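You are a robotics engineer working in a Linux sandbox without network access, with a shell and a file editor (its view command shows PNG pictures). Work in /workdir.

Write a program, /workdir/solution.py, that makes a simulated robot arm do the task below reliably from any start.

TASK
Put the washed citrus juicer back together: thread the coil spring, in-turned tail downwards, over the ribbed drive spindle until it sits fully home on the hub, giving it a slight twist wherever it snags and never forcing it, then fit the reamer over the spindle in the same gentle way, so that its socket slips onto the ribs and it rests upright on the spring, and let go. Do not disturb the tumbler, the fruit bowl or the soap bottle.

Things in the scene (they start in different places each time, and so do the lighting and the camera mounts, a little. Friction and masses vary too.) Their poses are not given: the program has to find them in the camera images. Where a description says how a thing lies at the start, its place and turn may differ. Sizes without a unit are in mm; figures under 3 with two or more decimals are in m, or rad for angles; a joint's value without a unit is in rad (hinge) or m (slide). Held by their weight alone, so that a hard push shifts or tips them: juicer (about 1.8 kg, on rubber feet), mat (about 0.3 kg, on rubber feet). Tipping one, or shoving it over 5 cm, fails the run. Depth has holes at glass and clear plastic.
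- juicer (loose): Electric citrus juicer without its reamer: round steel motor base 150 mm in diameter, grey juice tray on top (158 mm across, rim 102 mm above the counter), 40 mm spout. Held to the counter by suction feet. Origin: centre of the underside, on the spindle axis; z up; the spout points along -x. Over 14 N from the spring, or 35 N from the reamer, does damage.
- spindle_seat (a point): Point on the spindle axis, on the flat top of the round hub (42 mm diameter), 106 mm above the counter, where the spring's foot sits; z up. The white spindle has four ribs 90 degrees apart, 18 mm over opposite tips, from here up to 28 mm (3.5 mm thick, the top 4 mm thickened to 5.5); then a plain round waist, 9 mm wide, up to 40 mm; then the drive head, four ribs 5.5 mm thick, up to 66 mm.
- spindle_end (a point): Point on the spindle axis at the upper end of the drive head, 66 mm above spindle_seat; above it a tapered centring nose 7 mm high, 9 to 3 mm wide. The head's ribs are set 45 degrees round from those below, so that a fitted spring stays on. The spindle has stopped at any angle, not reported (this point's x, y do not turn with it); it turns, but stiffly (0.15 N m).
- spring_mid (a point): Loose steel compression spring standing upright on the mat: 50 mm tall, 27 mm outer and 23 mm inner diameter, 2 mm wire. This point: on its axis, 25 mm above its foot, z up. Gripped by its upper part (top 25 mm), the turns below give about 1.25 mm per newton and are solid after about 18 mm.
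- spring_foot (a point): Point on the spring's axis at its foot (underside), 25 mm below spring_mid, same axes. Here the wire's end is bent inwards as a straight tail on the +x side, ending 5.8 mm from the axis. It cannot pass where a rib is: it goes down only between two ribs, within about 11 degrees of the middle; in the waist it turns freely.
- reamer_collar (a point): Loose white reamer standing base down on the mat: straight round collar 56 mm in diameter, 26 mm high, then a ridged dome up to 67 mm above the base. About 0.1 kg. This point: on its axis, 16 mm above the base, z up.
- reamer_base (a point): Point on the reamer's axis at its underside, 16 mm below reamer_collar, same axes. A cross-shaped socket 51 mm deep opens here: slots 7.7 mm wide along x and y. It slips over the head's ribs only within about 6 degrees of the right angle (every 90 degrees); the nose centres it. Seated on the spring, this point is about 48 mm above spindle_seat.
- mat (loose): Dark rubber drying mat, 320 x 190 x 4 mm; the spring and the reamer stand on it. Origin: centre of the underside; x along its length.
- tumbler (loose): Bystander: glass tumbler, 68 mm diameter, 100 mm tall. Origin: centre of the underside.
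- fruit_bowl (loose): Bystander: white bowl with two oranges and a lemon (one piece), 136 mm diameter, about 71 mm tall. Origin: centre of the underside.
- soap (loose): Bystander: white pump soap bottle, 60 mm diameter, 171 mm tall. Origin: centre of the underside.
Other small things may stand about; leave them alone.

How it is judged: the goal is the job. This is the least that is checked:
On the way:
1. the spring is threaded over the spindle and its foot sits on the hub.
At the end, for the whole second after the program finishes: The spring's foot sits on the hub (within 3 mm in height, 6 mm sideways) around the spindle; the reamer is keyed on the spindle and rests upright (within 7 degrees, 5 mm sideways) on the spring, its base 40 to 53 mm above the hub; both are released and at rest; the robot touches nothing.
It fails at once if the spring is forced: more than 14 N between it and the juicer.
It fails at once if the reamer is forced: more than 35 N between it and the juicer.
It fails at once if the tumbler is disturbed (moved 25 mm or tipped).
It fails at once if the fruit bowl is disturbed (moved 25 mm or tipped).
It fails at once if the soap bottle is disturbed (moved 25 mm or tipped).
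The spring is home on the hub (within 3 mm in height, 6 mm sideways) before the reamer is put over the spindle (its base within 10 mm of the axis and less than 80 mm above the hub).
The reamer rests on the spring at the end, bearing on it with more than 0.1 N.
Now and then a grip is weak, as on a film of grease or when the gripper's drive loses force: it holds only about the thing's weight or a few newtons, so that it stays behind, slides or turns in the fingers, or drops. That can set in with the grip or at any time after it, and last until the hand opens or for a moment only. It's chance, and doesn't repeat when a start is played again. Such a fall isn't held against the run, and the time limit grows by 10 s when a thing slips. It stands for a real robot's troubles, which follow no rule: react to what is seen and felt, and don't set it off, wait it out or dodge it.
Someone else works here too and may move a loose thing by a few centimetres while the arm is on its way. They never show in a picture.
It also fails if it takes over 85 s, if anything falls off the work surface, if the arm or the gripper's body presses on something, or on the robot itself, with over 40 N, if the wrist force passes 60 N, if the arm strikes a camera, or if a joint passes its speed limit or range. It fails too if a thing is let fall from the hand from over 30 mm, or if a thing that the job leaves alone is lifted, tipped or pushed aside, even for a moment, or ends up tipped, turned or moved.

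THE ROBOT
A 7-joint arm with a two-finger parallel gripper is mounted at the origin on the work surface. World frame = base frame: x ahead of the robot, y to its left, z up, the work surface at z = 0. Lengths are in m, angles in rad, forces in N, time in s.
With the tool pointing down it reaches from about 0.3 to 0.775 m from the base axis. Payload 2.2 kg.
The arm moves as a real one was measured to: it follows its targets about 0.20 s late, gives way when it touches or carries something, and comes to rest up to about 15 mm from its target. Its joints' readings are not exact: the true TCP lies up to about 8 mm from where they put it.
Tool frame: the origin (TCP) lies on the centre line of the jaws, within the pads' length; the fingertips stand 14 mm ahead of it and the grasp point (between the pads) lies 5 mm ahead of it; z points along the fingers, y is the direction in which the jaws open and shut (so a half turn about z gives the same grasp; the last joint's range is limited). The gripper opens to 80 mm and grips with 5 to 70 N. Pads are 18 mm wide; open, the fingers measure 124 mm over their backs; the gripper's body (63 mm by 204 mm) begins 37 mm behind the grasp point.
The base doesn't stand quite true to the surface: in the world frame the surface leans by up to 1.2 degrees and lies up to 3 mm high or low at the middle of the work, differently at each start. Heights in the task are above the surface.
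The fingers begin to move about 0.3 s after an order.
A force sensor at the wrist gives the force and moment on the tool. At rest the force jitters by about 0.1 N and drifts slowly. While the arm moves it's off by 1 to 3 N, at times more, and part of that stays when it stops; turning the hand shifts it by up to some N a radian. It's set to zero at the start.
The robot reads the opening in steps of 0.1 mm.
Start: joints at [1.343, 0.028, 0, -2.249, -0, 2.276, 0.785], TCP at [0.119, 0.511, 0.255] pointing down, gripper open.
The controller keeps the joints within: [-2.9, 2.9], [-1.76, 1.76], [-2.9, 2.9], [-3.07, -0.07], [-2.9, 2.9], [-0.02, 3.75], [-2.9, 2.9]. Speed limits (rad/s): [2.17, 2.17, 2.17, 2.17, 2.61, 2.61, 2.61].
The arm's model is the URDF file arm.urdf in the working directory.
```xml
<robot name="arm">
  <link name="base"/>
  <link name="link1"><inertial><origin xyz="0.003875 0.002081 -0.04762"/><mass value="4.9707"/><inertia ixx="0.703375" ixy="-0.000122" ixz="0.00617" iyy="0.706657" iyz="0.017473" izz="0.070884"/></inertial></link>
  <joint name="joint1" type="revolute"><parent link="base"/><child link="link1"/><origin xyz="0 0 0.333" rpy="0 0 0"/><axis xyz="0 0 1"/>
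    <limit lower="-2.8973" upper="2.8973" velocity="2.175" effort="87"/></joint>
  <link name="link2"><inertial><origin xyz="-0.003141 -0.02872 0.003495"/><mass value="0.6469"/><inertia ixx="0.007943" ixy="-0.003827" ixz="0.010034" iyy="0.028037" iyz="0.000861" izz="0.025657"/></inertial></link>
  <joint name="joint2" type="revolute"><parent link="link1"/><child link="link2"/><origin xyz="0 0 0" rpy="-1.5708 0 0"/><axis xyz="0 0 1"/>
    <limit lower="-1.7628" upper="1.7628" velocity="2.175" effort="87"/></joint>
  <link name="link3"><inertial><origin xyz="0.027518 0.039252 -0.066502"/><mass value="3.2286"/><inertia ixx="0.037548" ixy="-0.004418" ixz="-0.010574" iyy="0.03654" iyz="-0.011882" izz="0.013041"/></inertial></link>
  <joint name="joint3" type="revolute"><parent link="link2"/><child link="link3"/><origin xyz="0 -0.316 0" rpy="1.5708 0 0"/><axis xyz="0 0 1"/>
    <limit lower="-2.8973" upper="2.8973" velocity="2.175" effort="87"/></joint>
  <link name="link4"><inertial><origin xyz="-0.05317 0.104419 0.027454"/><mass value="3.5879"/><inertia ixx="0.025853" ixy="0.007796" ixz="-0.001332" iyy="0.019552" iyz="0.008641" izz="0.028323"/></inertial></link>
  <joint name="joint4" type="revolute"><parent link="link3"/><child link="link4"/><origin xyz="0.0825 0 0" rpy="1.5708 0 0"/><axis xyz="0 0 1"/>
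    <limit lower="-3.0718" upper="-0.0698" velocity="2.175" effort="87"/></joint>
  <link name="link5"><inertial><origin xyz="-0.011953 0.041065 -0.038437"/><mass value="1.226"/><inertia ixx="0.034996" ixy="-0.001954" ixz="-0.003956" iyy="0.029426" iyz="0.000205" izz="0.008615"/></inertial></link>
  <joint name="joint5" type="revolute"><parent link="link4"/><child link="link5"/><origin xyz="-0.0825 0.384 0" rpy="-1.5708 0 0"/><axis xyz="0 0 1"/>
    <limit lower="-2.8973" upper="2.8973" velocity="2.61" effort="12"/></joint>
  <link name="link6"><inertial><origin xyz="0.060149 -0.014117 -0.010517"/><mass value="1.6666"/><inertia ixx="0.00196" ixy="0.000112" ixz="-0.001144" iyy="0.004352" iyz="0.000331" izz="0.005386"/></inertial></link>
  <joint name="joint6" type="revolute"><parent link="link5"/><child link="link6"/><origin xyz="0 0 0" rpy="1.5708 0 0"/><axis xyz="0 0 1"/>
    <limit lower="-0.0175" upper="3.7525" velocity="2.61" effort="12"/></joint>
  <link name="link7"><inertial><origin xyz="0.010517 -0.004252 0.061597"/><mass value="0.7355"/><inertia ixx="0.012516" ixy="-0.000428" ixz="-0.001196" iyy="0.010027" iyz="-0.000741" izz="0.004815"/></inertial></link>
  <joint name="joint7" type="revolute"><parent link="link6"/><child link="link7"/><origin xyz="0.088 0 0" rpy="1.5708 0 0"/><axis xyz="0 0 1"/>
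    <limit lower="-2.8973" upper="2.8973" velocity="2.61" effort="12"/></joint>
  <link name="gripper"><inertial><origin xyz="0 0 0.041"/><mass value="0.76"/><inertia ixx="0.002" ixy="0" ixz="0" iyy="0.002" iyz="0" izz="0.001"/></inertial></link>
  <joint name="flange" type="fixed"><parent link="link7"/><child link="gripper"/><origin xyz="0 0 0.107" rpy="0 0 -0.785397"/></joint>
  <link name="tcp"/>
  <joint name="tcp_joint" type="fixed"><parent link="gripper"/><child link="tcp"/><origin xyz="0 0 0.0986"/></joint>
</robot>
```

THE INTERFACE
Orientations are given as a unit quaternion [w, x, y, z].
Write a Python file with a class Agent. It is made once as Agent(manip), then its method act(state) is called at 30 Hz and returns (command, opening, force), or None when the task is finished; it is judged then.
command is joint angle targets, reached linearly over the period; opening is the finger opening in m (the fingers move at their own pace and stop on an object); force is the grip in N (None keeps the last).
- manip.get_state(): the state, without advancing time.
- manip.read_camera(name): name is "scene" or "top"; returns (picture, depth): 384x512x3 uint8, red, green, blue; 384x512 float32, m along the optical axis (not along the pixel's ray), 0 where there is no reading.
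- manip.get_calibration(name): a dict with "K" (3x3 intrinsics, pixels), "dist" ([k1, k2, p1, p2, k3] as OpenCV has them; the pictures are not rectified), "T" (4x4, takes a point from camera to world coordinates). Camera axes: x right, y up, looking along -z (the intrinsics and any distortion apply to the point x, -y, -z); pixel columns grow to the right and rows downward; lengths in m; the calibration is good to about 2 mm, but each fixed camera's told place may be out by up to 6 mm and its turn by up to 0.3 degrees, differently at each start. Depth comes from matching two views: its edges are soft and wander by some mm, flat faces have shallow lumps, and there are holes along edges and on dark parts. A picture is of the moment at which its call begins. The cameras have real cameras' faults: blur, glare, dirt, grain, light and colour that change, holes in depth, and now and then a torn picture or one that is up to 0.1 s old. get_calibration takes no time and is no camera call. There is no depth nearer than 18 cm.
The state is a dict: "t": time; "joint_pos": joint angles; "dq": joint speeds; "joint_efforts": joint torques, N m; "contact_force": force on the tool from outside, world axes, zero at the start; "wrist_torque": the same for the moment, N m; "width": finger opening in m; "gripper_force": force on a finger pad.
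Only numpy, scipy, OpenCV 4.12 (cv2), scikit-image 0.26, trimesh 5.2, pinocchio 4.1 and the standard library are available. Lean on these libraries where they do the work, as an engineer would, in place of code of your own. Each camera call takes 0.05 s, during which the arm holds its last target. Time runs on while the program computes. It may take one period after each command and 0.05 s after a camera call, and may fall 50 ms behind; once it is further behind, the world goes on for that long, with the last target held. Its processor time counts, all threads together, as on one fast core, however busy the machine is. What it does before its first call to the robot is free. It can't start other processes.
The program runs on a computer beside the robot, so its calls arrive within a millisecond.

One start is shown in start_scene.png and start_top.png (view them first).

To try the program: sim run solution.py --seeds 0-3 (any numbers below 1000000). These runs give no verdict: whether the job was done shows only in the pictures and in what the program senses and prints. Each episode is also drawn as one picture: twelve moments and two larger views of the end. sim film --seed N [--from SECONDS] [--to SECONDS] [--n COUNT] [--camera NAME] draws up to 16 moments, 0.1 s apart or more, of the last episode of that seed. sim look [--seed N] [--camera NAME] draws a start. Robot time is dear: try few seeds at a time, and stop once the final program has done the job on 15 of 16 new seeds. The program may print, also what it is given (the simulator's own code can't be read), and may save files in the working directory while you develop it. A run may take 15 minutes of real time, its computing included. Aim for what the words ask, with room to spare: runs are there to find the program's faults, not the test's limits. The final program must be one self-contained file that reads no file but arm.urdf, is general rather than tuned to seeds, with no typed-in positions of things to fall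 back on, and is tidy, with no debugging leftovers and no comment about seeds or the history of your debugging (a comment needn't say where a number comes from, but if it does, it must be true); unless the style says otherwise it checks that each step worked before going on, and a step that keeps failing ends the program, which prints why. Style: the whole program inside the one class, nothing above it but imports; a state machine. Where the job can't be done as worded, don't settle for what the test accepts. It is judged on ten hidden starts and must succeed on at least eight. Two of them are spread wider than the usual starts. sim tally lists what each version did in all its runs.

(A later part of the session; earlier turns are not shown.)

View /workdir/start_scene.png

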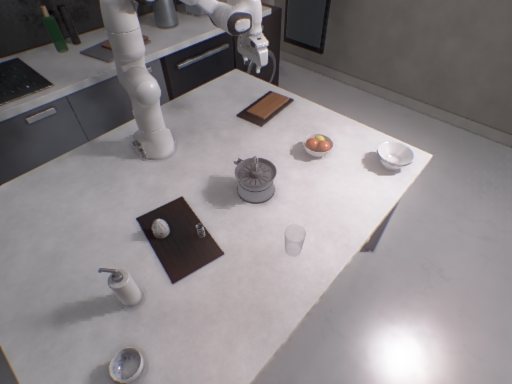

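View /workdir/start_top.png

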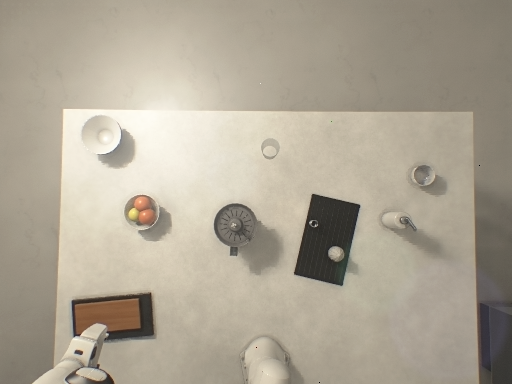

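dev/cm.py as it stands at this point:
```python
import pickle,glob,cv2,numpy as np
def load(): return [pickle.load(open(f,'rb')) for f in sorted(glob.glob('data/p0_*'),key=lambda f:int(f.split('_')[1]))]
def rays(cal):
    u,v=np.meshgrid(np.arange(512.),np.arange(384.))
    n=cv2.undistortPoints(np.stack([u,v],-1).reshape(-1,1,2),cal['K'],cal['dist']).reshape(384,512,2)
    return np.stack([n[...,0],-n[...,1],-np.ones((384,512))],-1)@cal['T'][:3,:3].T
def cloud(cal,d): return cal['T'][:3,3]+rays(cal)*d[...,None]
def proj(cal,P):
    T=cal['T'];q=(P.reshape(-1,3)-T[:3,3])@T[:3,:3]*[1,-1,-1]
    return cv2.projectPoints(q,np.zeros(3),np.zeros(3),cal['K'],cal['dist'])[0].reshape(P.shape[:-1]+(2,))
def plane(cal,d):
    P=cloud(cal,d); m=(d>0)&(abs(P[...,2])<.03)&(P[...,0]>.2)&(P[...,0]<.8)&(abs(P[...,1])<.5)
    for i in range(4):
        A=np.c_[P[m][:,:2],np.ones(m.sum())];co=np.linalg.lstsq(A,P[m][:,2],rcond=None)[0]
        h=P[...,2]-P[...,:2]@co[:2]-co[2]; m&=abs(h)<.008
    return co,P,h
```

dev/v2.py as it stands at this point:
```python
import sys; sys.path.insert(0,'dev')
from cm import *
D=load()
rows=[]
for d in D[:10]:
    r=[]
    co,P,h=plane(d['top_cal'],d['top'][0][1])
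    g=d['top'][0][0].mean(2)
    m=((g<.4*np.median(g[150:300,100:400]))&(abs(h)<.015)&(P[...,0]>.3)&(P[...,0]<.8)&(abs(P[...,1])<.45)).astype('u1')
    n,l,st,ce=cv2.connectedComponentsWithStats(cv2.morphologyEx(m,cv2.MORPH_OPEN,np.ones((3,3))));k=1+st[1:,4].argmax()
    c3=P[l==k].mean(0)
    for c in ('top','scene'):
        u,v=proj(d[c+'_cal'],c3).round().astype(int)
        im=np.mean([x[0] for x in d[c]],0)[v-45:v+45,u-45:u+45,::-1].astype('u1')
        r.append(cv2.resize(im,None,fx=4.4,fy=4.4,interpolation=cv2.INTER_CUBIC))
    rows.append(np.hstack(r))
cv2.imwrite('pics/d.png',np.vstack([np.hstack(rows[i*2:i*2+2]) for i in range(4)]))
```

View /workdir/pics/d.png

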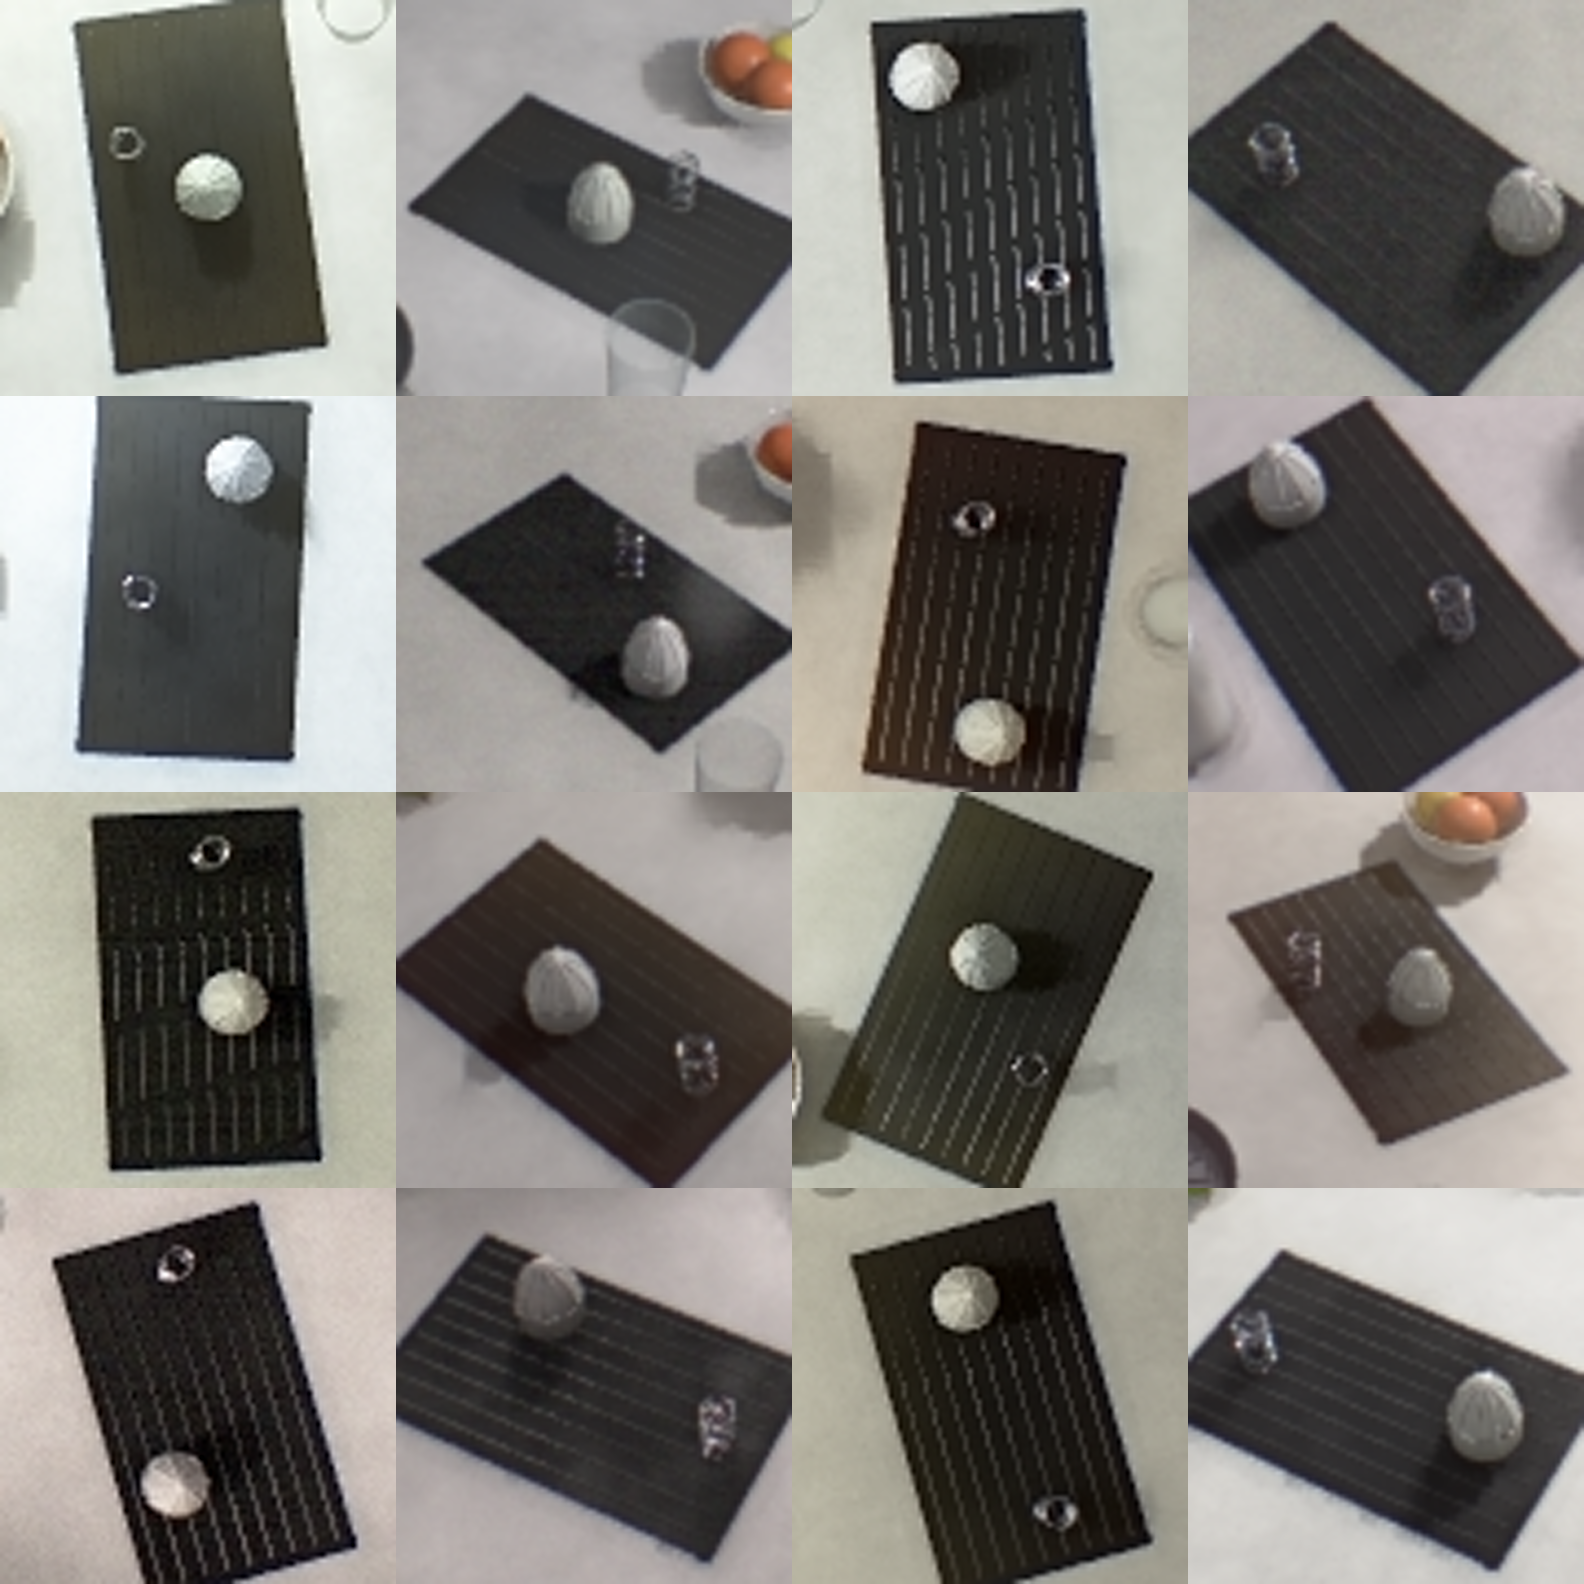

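```bash
cd /workdir; cat > dev/probe1.py <<'E'
import numpy as np, pickle, os, time, cv2, pinocchio as pin
class Agent:
    def __init__(s, m):
        s.m=m; s.model=pin.buildModelFromUrdf('arm.urdf'); s.data=s.model.createData(); s.fid=s.model.getFrameId('tcp')
        s.g=s.run(); s.log=[]; s.pics=[]; s.open=.08; s.tag=''
    def fk(s,q):
        pin.framesForwardKinematics(s.model,s.data,q); M=s.data.oMf[s.fid]; return M.translation.copy(),M.rotation.copy()
    def ik(s,p,yaw,q):
        c,n=np.cos(yaw),np.sin(yaw); R=np.array([[c,n,0],[n,-c,0],[0,0,-1.]]); q=q.copy()
        for i in range(6):
            p0,R0=s.fk(q); e=np.r_[p-p0,pin.log3(R@R0.T)]
            J=pin.computeFrameJacobian(s.model,s.data,q,s.fid,pin.LOCAL_WORLD_ALIGNED); J[:,2]=0
            q+=J.T@np.linalg.solve(J@J.T+1e-6*np.eye(6),e)
        return q
    def act(s,st):
        s.st=st
        try: next(s.g)
        except StopIteration:
            pickle.dump(dict(log=s.log,pics=s.pics,cal={c:s.m.get_calibration(c) for c in('top','scene')}),open('/workdir/data/p1_%d.pkl'%(int(time.time()*1000)%1000000),'wb')); return None
        s.q=s.ik(s.p,s.yaw,s.q)
        s.log.append(dict(st,qc=s.q.copy(),pc=s.p.copy(),yawc=s.yaw,pm=s.fk(st['joint_pos'])[0],Rm=s.fk(st['joint_pos'])[1],open=s.open,tag=s.tag))
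        return s.q,s.open,20
    def move(s,p,yaw,T,lin=False):
        p0,y0=s.p.copy(),s.yaw;n=int(T*30)
        for i in range(1,n+1):
            u=i/n; u=u if lin else u**3*(10-15*u+6*u*u)
            s.p=p0+(np.array(p)-p0)*u; s.yaw=y0+(yaw-y0)*u; yield
    def wait(s,T):
        for i in range(int(T*30)): yield
    def snap(s):
        s.pics.append(dict(st=s.st,**{c:[s.m.read_camera(c) for i in range(2)] for c in('top','scene')}))
    def run(s):
        s.q=s.st['joint_pos'].copy(); s.p,R=s.fk(s.q); s.yaw=np.arctan2(R[1,0],R[0,0]); s.snap()
        yield from s.move([.5,.15,.27],0,2); yield from s.wait(1.5); s.snap()
        s.tag='fine'
        for ax in range(3):
            d=np.eye(3)[ax]*.01; p=s.p.copy()
            yield from s.move(p+d,0,1,True); yield from s.wait(.7)
            yield from s.move(p-d,0,2,True); yield from s.wait(.7)
            yield from s.move(p,0,.1,True); yield from s.wait(.7)
        s.tag='yaw'
        yield from s.move(s.p,1.57,1.3); yield from s.wait(.7); s.snap()
        yield from s.move(s.p,0,3,True); yield from s.wait(.7)
        s.open=0.;yield from s.wait(1.7);s.snap(); s.open=.04;yield from s.wait(1.2)
        s.open=.08
        yield from s.move([.55,-.15,.25],0,1.5); yield from s.wait(1); s.snap()
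        yield from s.move(s.p,-1.57,1.3); yield from s.wait(.7); s.snap()
E
sim run dev/probe1.py --seeds 0-1; ls data pics
cat >> dev/cm.py <<'E'
def plot(t,panels,fn,W=1500,H=190):
    ims=[];cols=[(0,0,220),(0,150,0),(220,0,0),(0,0,0),(200,0,200),(0,160,200),(160,160,0)]
    t=np.array(t)
    for name,Y in panels:
        Y=np.array(Y,float).reshape(len(t),-1);im=np.full((H,W,3),255,'u1');lo,hi=np.nanmin(Y),np.nanmax(Y)+1e-9
        X=lambda x:60+(x-t[0])/(t[-1]-t[0])*(W-70); Z=lambda y:H-15-(y-lo)/(hi-lo)*(H-30)
        for x in np.arange(np.ceil(t[0]),t[-1],1 if t[-1]-t[0]<45 else 2):
            cv2.line(im,(int(X(x)),0),(int(X(x)),H),(225,)*3);cv2.putText(im,'%d'%x,(int(X(x)),H-3),0,.35,(0,0,0))
        for y in np.linspace(lo,hi,5):
            cv2.line(im,(60,int(Z(y))),(W,int(Z(y))),(225,)*3);cv2.putText(im,'%.4g'%y,(2,int(Z(y))+3),0,.38,(0,0,0))
        if lo<0<hi: cv2.line(im,(60,int(Z(0))),(W,int(Z(0))),(150,)*3)
        for k in range(Y.shape[1]): cv2.polylines(im,[np.c_[X(t),Z(Y[:,k])].astype('i4')],False,cols[k%7],1,cv2.LINE_AA)
        cv2.putText(im,name,(65,12),0,.5,(0,0,0));ims.append(im)
    cv2.imwrite(fn,np.vstack(ims))
E
cat > dev/v3.py <<'E'
import sys; sys.path.insert(0,'dev')
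from cm import *
f=sorted(glob.glob('data/p1_*'))[int(sys.argv[1])]
L=pickle.load(open(f,'rb'))['log'];g=lambda k:np.array([l[k] for l in L])
e=np.clip((g('pm')-g('pc'))*1e3,-15,15)
plot(g('t'),[('pm-ref',np.clip((g('pm')-[.5,.15,.27])*1e3,-20,20)),('pc',np.clip((g('pc')-[.5,.15,.27])*1e3,-20,20)),('err',e),('qerr mrad',np.clip((g('joint_pos')-g('qc'))*1e3,-25,25)),('tilt deg',np.degrees(g('Rm')[:,:2,2])),('F',g('contact_force')),('M',g('wrist_torque')),('w',np.c_[g('width'),g('open')])],'pics/d.png')
E
python3 dev/v3.py 0
```

View /workdir/pics/d.png

```text
seed 0: ran (34.7 s)
  peaks (forces smoothed over 0.04 s; joint_speed as a share of its limit): {'wrist_N': 1.37, 'joint_speed': 0.78}
seed 1: ran (34.75 s, 0.05 s of it while the program computed)
  peaks (forces smoothed over 0.04 s; joint_speed as a share of its limit): {'wrist_N': 1.39, 'joint_speed': 0.78}
seed 0 drawn, picture: /workdir/pics/film_12_0.png
seed 1 drawn, picture: /workdir/pics/film_12_1.png
2 run
data:
p0_0_41035.pkl
p0_1_42383.pkl
p0_2_70549.pkl
p0_3_71402.pkl
p0_4_71777.pkl
p0_5_73023.pkl
p0_6_91639.pkl
p0_7_92252.pkl
p0_8_92277.pkl
p0_9_93087.pkl
p1_287225.pkl
p1_287275.pkl

pics:
all_scene.png
all_top.png
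d.png
film_12_0.png
film_12_1.png
```

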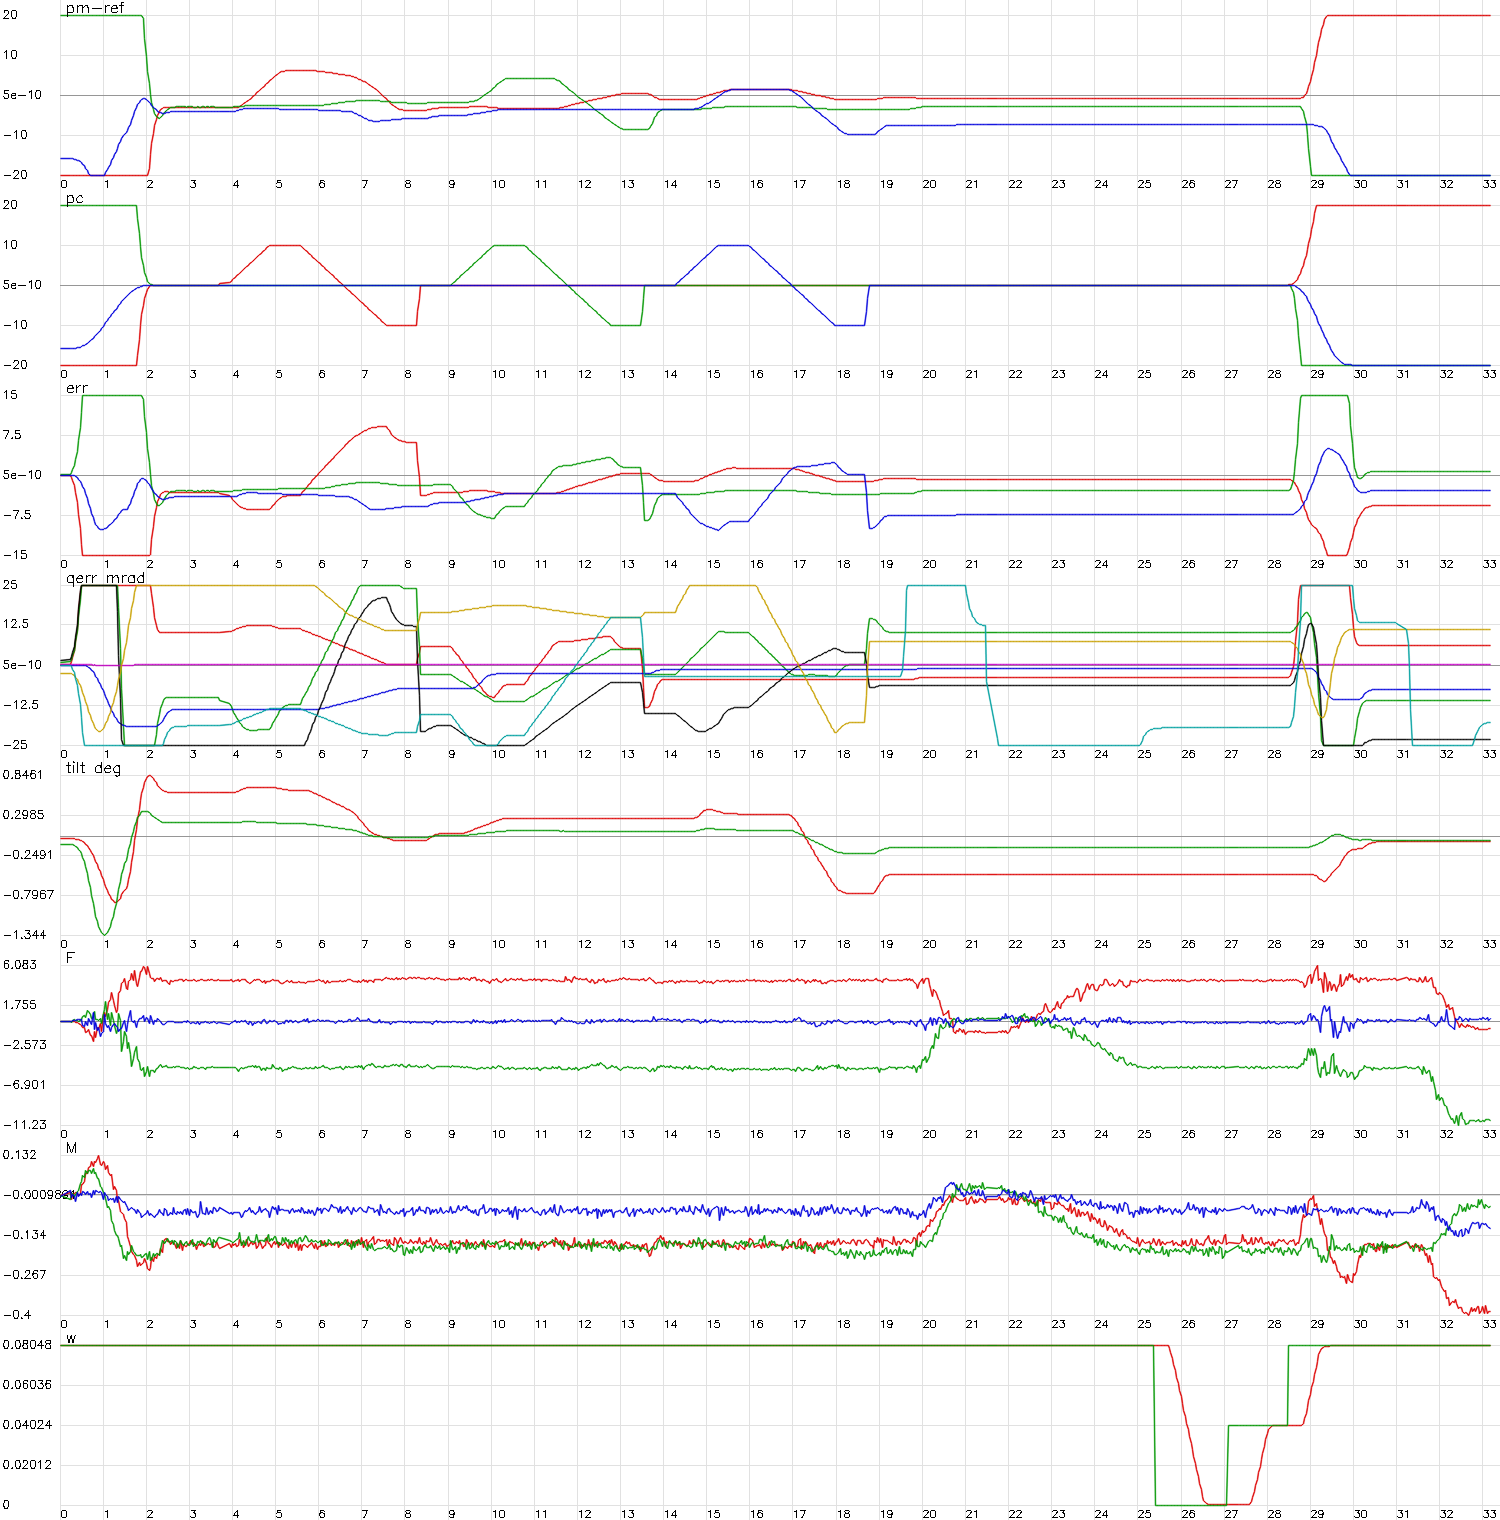

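```bash
cd /workdir; cat > dev/v4.py <<'E'
import sys; sys.path.insert(0,'dev')
from cm import *
import pinocchio as pin
from scipy.optimize import least_squares
np.set_printoptions(precision=4,suppress=True,linewidth=150)
M=pin.buildModelFromUrdf('arm.urdf');Dd=M.createData()
for f in sorted(glob.glob('data/p1_*')):
    Z=pickle.load(open(f,'rb'));L=Z['log'];g=lambda k:np.array([l[k] for l in L])
    t,q,qc,dq,tau=g('t'),g('joint_pos'),g('qc'),g('dq'),g('joint_efforts')
    G=np.array([pin.computeGeneralizedGravity(M,Dd,x).copy() for x in q])
    tt=np.arange(0,t[-1],.005)
    for j in (0,1,3,5,6):
        def sim(x):
            u=np.interp(tt-x[0],t+1/30,qc[:,j]);y=q[0,j];o=[]
            for a in u:
                e=a-y-x[3]; y+=.005/x[1]*(e-min(max(e,-x[2]),x[2]));o.append(y)
            return np.interp(t,tt,o)
        r=least_squares(lambda x:sim(x)-q[:,j],[.05,.1,.01,0],x_scale=[.05,.05,.01,.01],loss='soft_l1',f_scale=.001)
        print(j+1,'delay,tau,dead,bias',r.x,'med',np.median(abs(r.fun)))
    m=(t>3)&(t<20)
    print(np.std(q[-10:],0))
plot(t[m],[('j%d'%(j+1),np.c_[qc[m,j],q[m,j]]*1e3-qc[m,j][0]*1e3) for j in (0,1,3,5,6)]+[('tau',(tau-G)[m][:,[0,1,3]]),('tau',(tau-G)[m][:,[5,6]])],'pics/d.png')
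rows=[]
for p in Z['pics'][1:6]:
    from_=pin.framesForwardKinematics(M,Dd,p['st']['joint_pos']);x=Dd.oMf[M.getFrameId('tcp')].translation+[0,0,.04]
    r=[]
    for c in('top','scene'):
        u,v=proj(Z['cal'][c],x).round().astype(int);u=max(u,50);v=max(v,50)
        r.append(cv2.resize(p[c][0][0][v-50:v+50,u-50:u+50,::-1],None,fx=3.5,fy=3.5,interpolation=2))
        h=cloud(Z['cal'][c],p[c][0][1])[...,2];im=cv2.applyColorMap(np.clip((h-.15)/.3*255,0,255).astype('u1'),cv2.COLORMAP_TURBO);im[p[c][0][1]==0]=0
        r.append(cv2.resize(im[v-50:v+50,u-50:u+50],None,fx=3.5,fy=3.5,interpolation=0))
    rows.append(np.hstack(r))
cv2.imwrite('pics/e.png',np.vstack(rows))
E
python3 dev/v4.py
```

View /workdir/pics/d.png

View /workdir/pics/e.png

View /workdir/pics/film_12_0.png

```text
1 delay,tau,dead,bias [ 0.17    0.0071  0.0096 -0.0031] med 0.0018457229015847454
2 delay,tau,dead,bias [ 0.1414  0.1246  0.0165 -0.0073] med 0.0022697546203519344
4 delay,tau,dead,bias [0.0787 0.1953 0.0155 0.0039] med 0.0023835684689912373
6 delay,tau,dead,bias [-0.0226  1.945   0.0149 -0.0032] med 0.00042567352424094373
7 delay,tau,dead,bias [0.0825 0.1195 0.0172 0.0028] med 0.0009412702549155272
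[0.     0.     0.     0.     0.     0.     0.0009]
1 delay,tau,dead,bias [ 0.17    0.0071  0.0096 -0.0031] med 0.0018580796059856353
2 delay,tau,dead,bias [ 0.1414  0.1245  0.0165 -0.0073] med 0.002376349104333933
4 delay,tau,dead,bias [0.0787 0.1952 0.0154 0.0039] med 0.002405352328807675
6 delay,tau,dead,bias [-0.205   3.4048  0.0198  0.0036] med 0.00025983877399693434
7 delay,tau,dead,bias [0.0825 0.1195 0.0172 0.0028] med 0.0009483437102720815
[0.    0.    0.    0.    0.    0.    0.001]
/workdir/dev/v4.py:16: RuntimeWarning: overflow encountered in scalar multiply
  e=a-y-x[3]; y+=.005/x[1]*(e-min(max(e,-x[2]),x[2]));o.append(y)
/workdir/dev/v4.py:16: RuntimeWarning: invalid value encountered in scalar add
  e=a-y-x[3]; y+=.005/x[1]*(e-min(max(e,-x[2]),x[2]));o.append(y)
```

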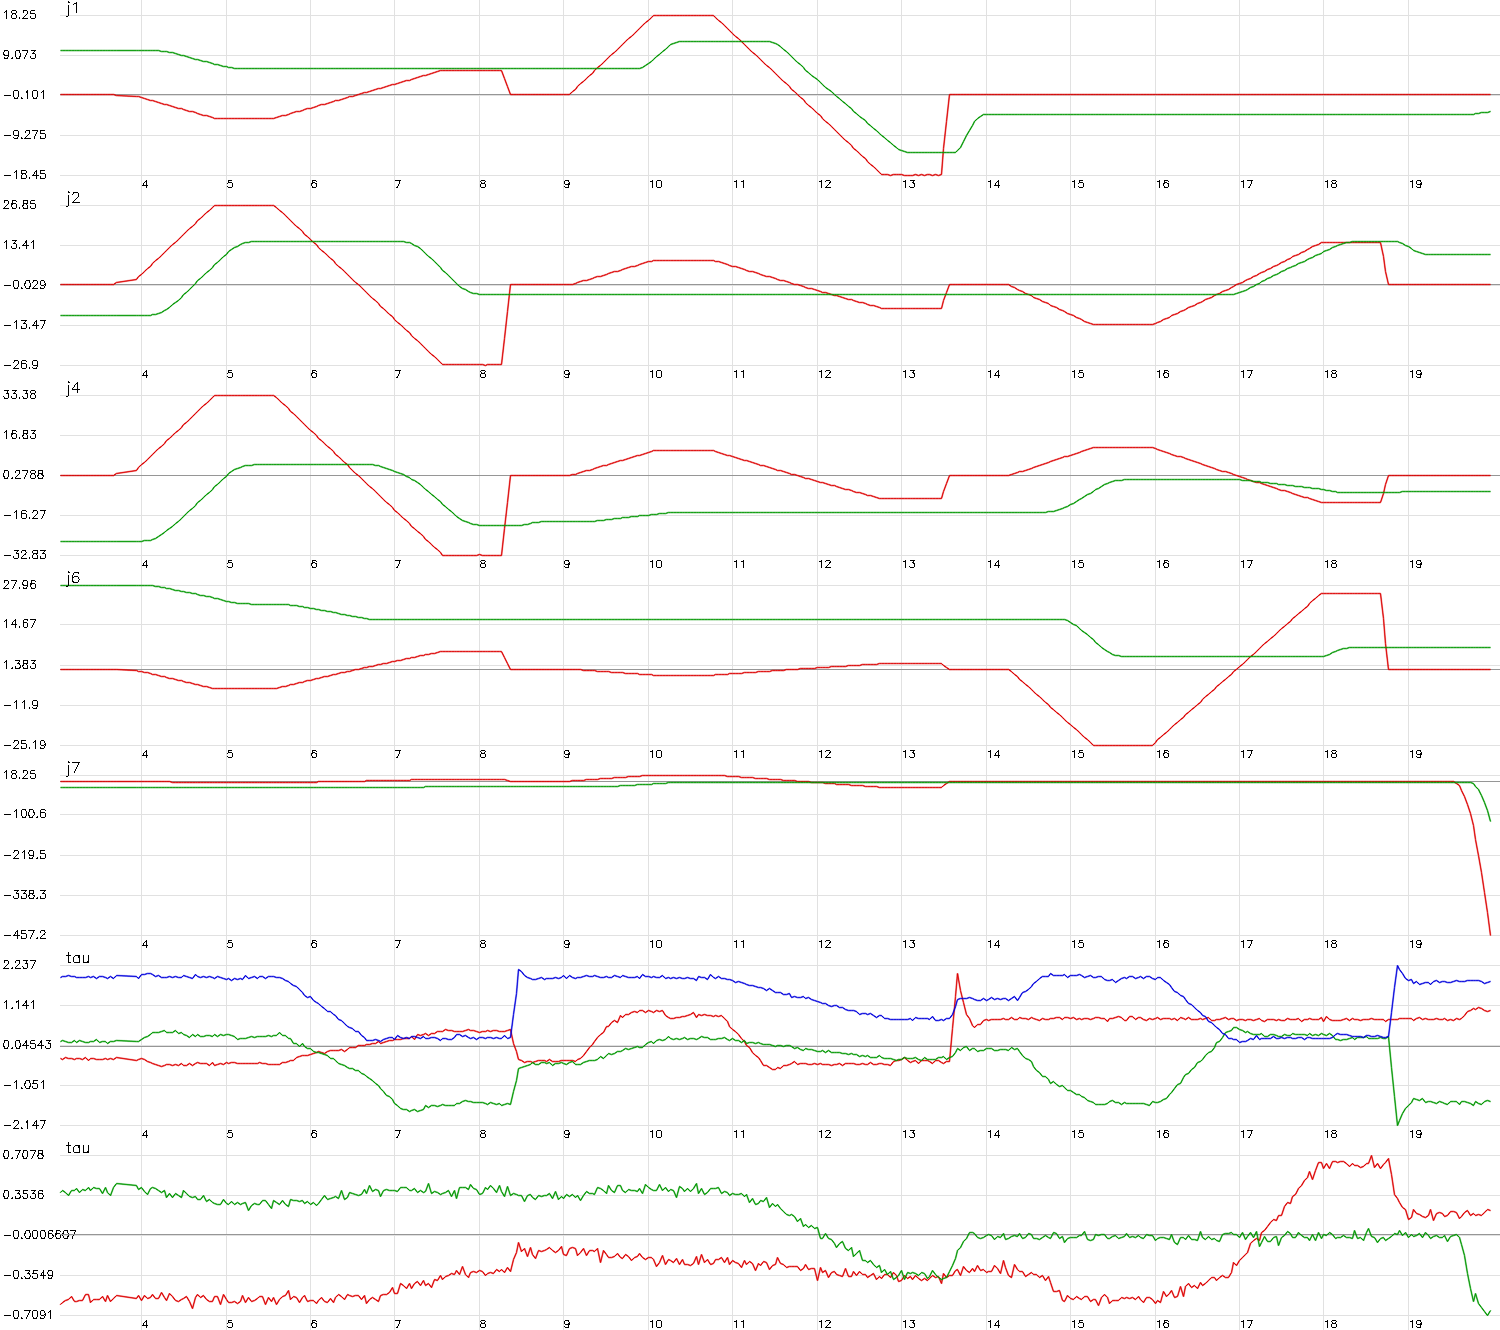

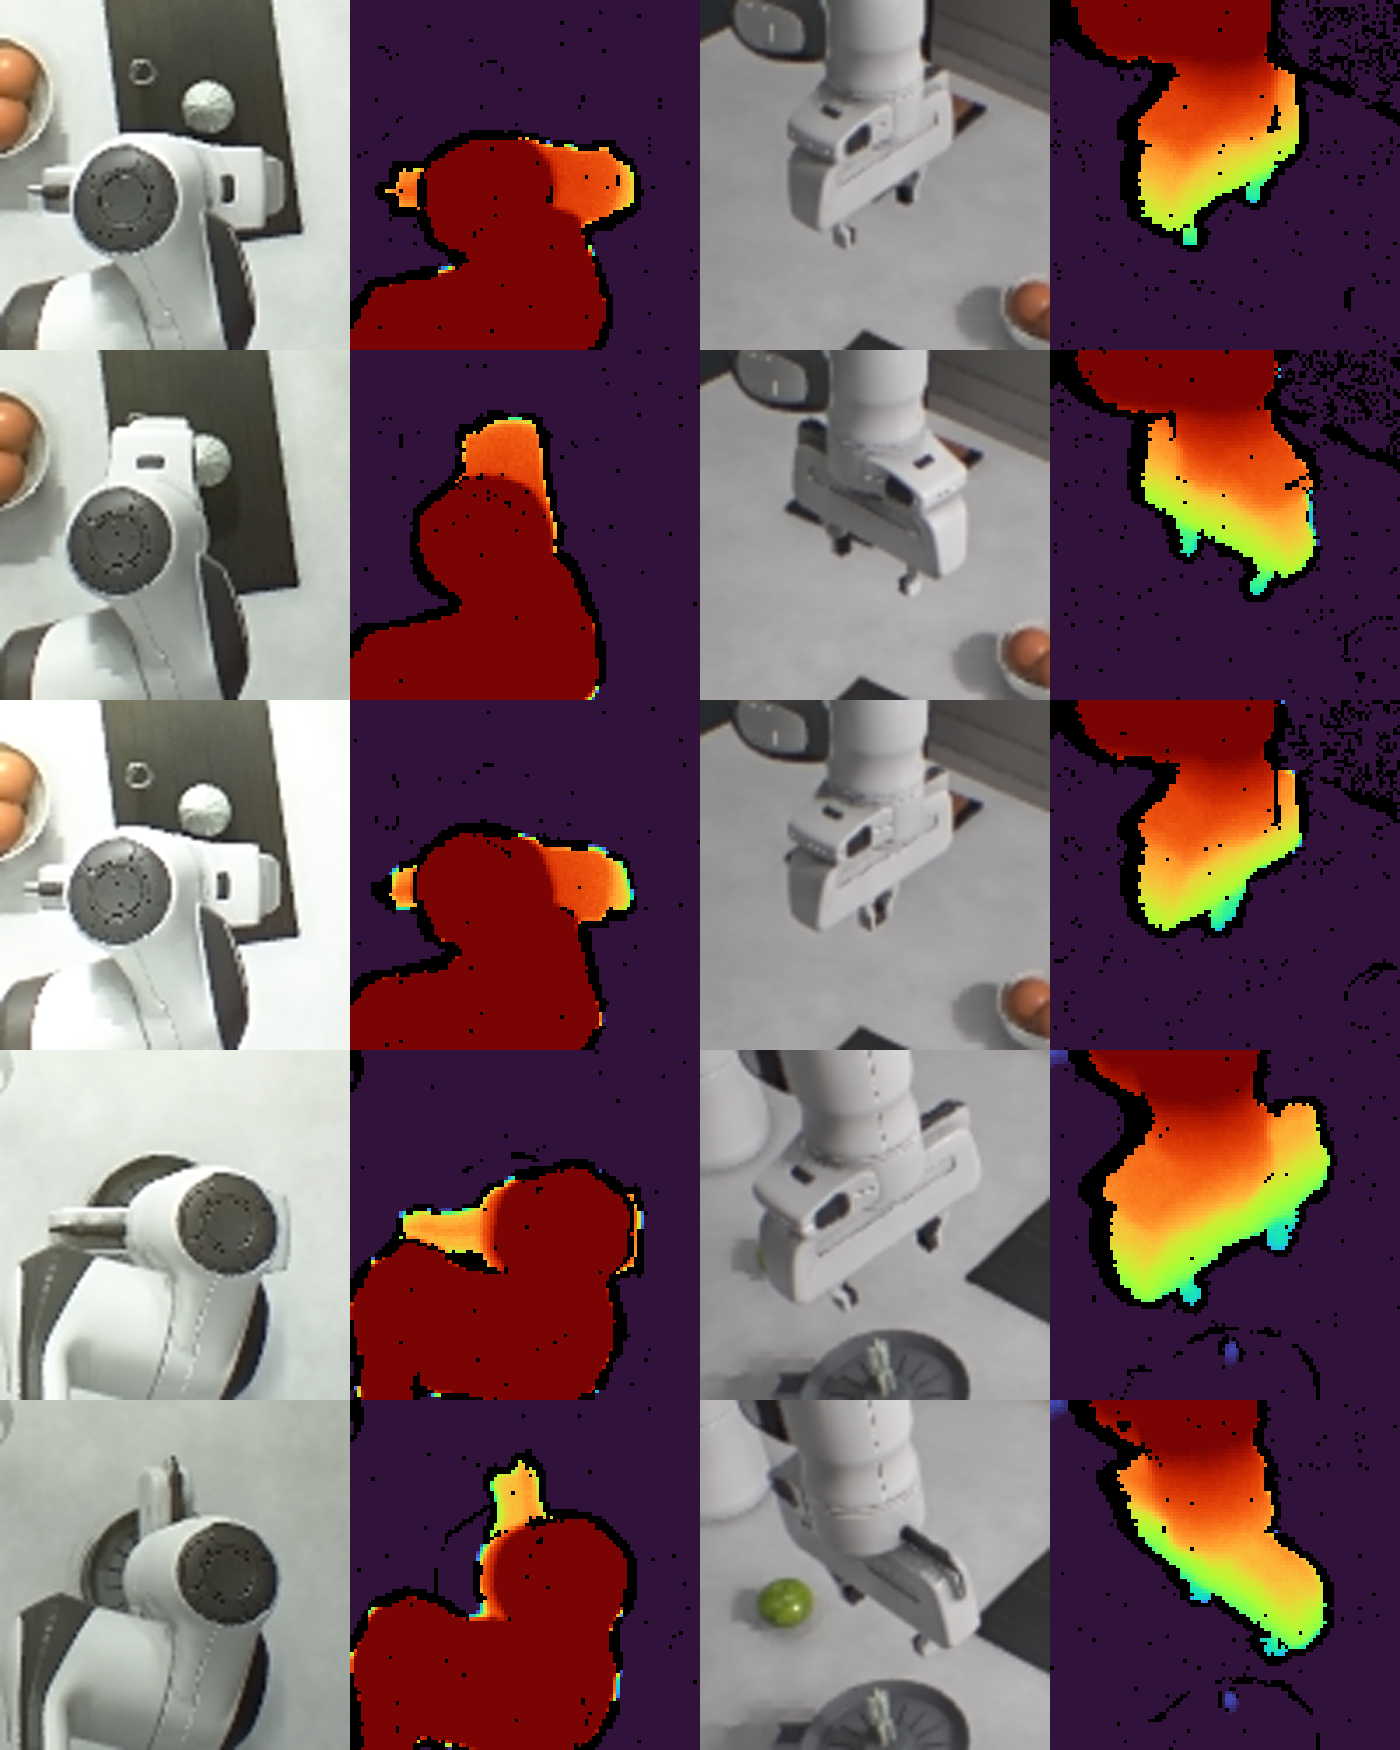

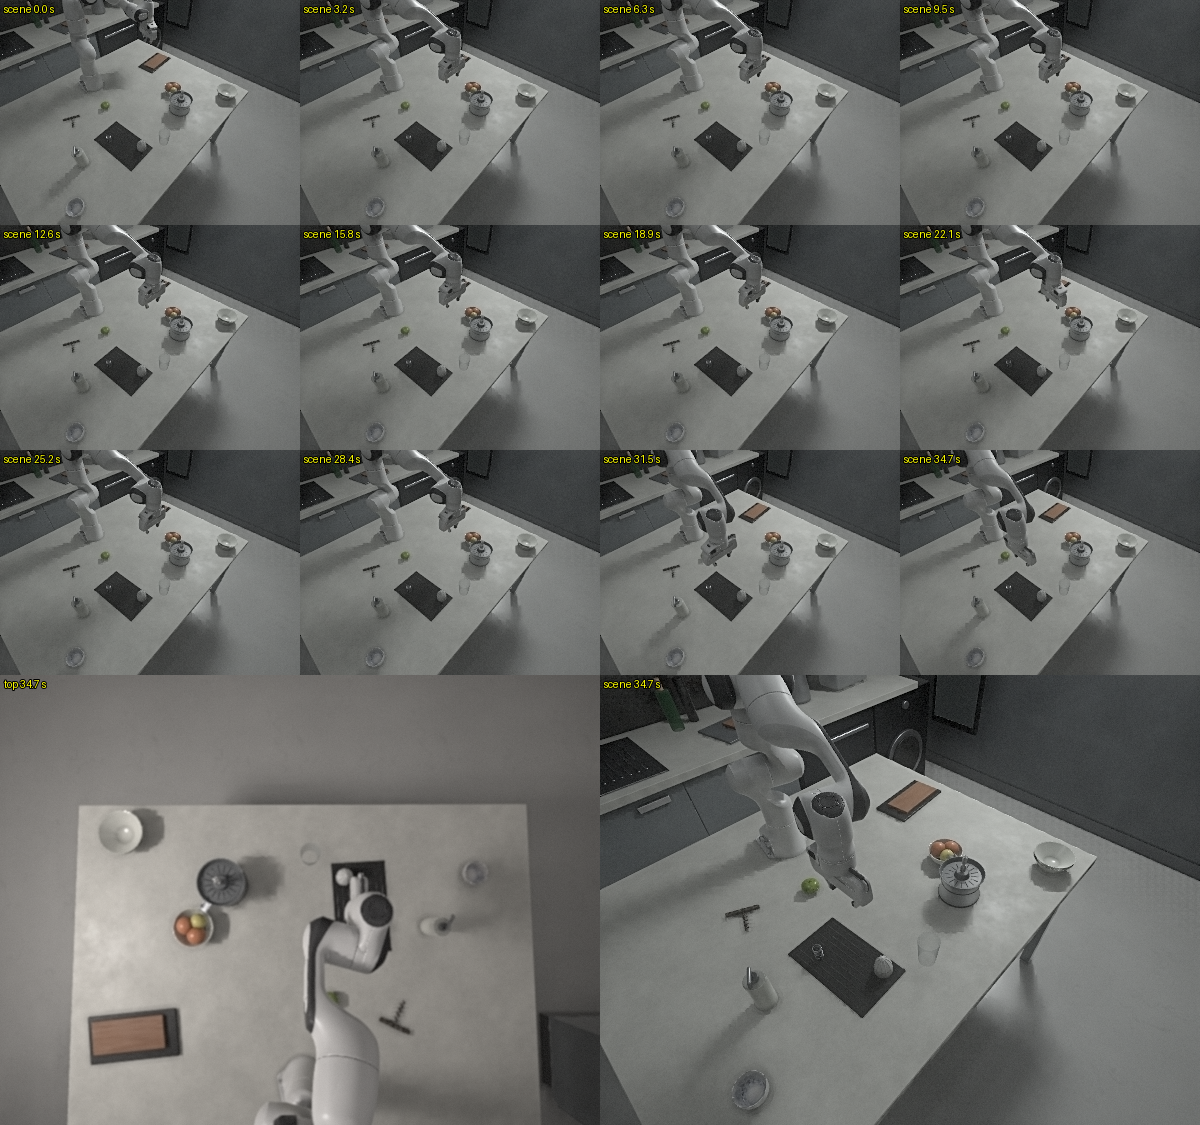

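```bash
cd /workdir; cat > dev/v5.py <<'E'
import sys; sys.path.insert(0,'dev')
from cm import *
import pinocchio as pin
from scipy.optimize import least_squares
np.set_printoptions(precision=3,suppress=True,linewidth=150)
M=pin.buildModelFromUrdf('arm.urdf');Dd=M.createData()
for f in sorted(glob.glob('data/p1_*')):
  Z=pickle.load(open(f,'rb'));L=Z['log'];g=lambda k:np.array([l[k] for l in L])
  t,q,qc,dq,tau=g('t'),g('joint_pos'),g('qc'),g('dq'),g('joint_efforts')
  G=np.array([pin.computeGeneralizedGravity(M,Dd,x).copy() for x in q])
  for fr in ('gripper','tcp'):
    J=np.array([pin.computeFrameJacobian(M,Dd,x,M.getFrameId(fr),pin.LOCAL_WORLD_ALIGNED).copy() for x in q])
    m=(t>2.3)&(t<28)
    def res(x):
        u=np.stack([np.interp(t-x[0],t+1/30,qc[:,j]) for j in range(7)],1);e=u-q
        Kx=np.repeat(x[1:3],3);Dx=np.repeat(x[3:5],3)
        w=Kx*np.einsum('nij,nj->ni',J,e)-Dx*np.einsum('nij,nj->ni',J,dq)
        return ((np.einsum('nij,ni->nj',J,w)+x[5:12]*e-x[12:19]*dq+x[19:26])-(tau-G))[m].ravel()
    r=least_squares(res,np.r_[.05,400,15,37,2,40,30,50,25,35,25,10,4,6,5,5,3,2,1,np.zeros(7)],loss='soft_l1',f_scale=.05,x_scale='jac')
    print(fr,r.cost,r.x[:5],r.x[5:12],r.x[12:19],r.x[19:],sep='\n  ')
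  for j in range(7):
    a=m&(dq[:,j]>.006)&(dq[:,j]<.05);b=m&(dq[:,j]<-.006)&(dq[:,j]>-.05)
    if a.sum() and b.sum():print(j+1,np.median((tau-G)[a,j]),np.median((tau-G)[b,j]))
E
python3 dev/v5.py
```

```text
gripper
  2.6404474553609467
  [  0.065 396.713  15.058  32.57    1.977]
  [  39.124   29.916   50.294   24.819 -151.821   25.194    9.905]
  [ 5.715  7.035  5.137  5.541 -2.865  2.247  1.27 ]
  [-0.298  0.01  -0.301 -0.091  0.004 -0.088 -0.02 ]
tcp
  5.522025082006702
  [  0.064 339.629  12.575  16.53    1.624]
  [   43.821    43.604    46.566    24.162 -1365.96     26.029    12.059]
  [ 6.617  8.624  5.647  6.635 -2.802  5.131  1.609]
  [-0.243 -0.048 -0.229  0.015 -0.058 -0.106 -0.027]
1 0.7510286247843623 -0.6643005923208046
2 -0.10940282662665268 -2.0481369994158314
4 1.7308500985840425 0.04846341023657885
6 0.6136133521408331 -0.6013349126103041
7 0.4003292064830838 -0.3759728232599427
gripper
  2.561470104344367
  [  0.066 396.448  15.366  31.382   2.015]
  [ 38.984  30.035  50.419  24.948 212.008  24.717   9.542]
  [ 5.524  7.515  5.477  5.826 -4.897  1.797  1.218]
  [-0.115  0.452 -0.118  0.095  0.014 -0.062 -0.017]
tcp
  5.437296129048658
  [  0.064 339.237  12.833  16.316   1.658]
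  [  43.727   43.69    46.628   24.128 -729.134   25.459   11.755]
  [ 6.432  8.977  5.48   6.99  -5.368  4.434  1.568]
  [-0.06   0.393 -0.045  0.204 -0.045 -0.081 -0.025]
1 0.9327108795968739 -0.4792279452350755
2 0.3211530810050718 -1.6071623742412768
4 1.9065723800133476 0.2276891048418861
6 0.6506644806322388 -0.5691878061071038
7 0.39597735314918875 -0.38403707866046843
```

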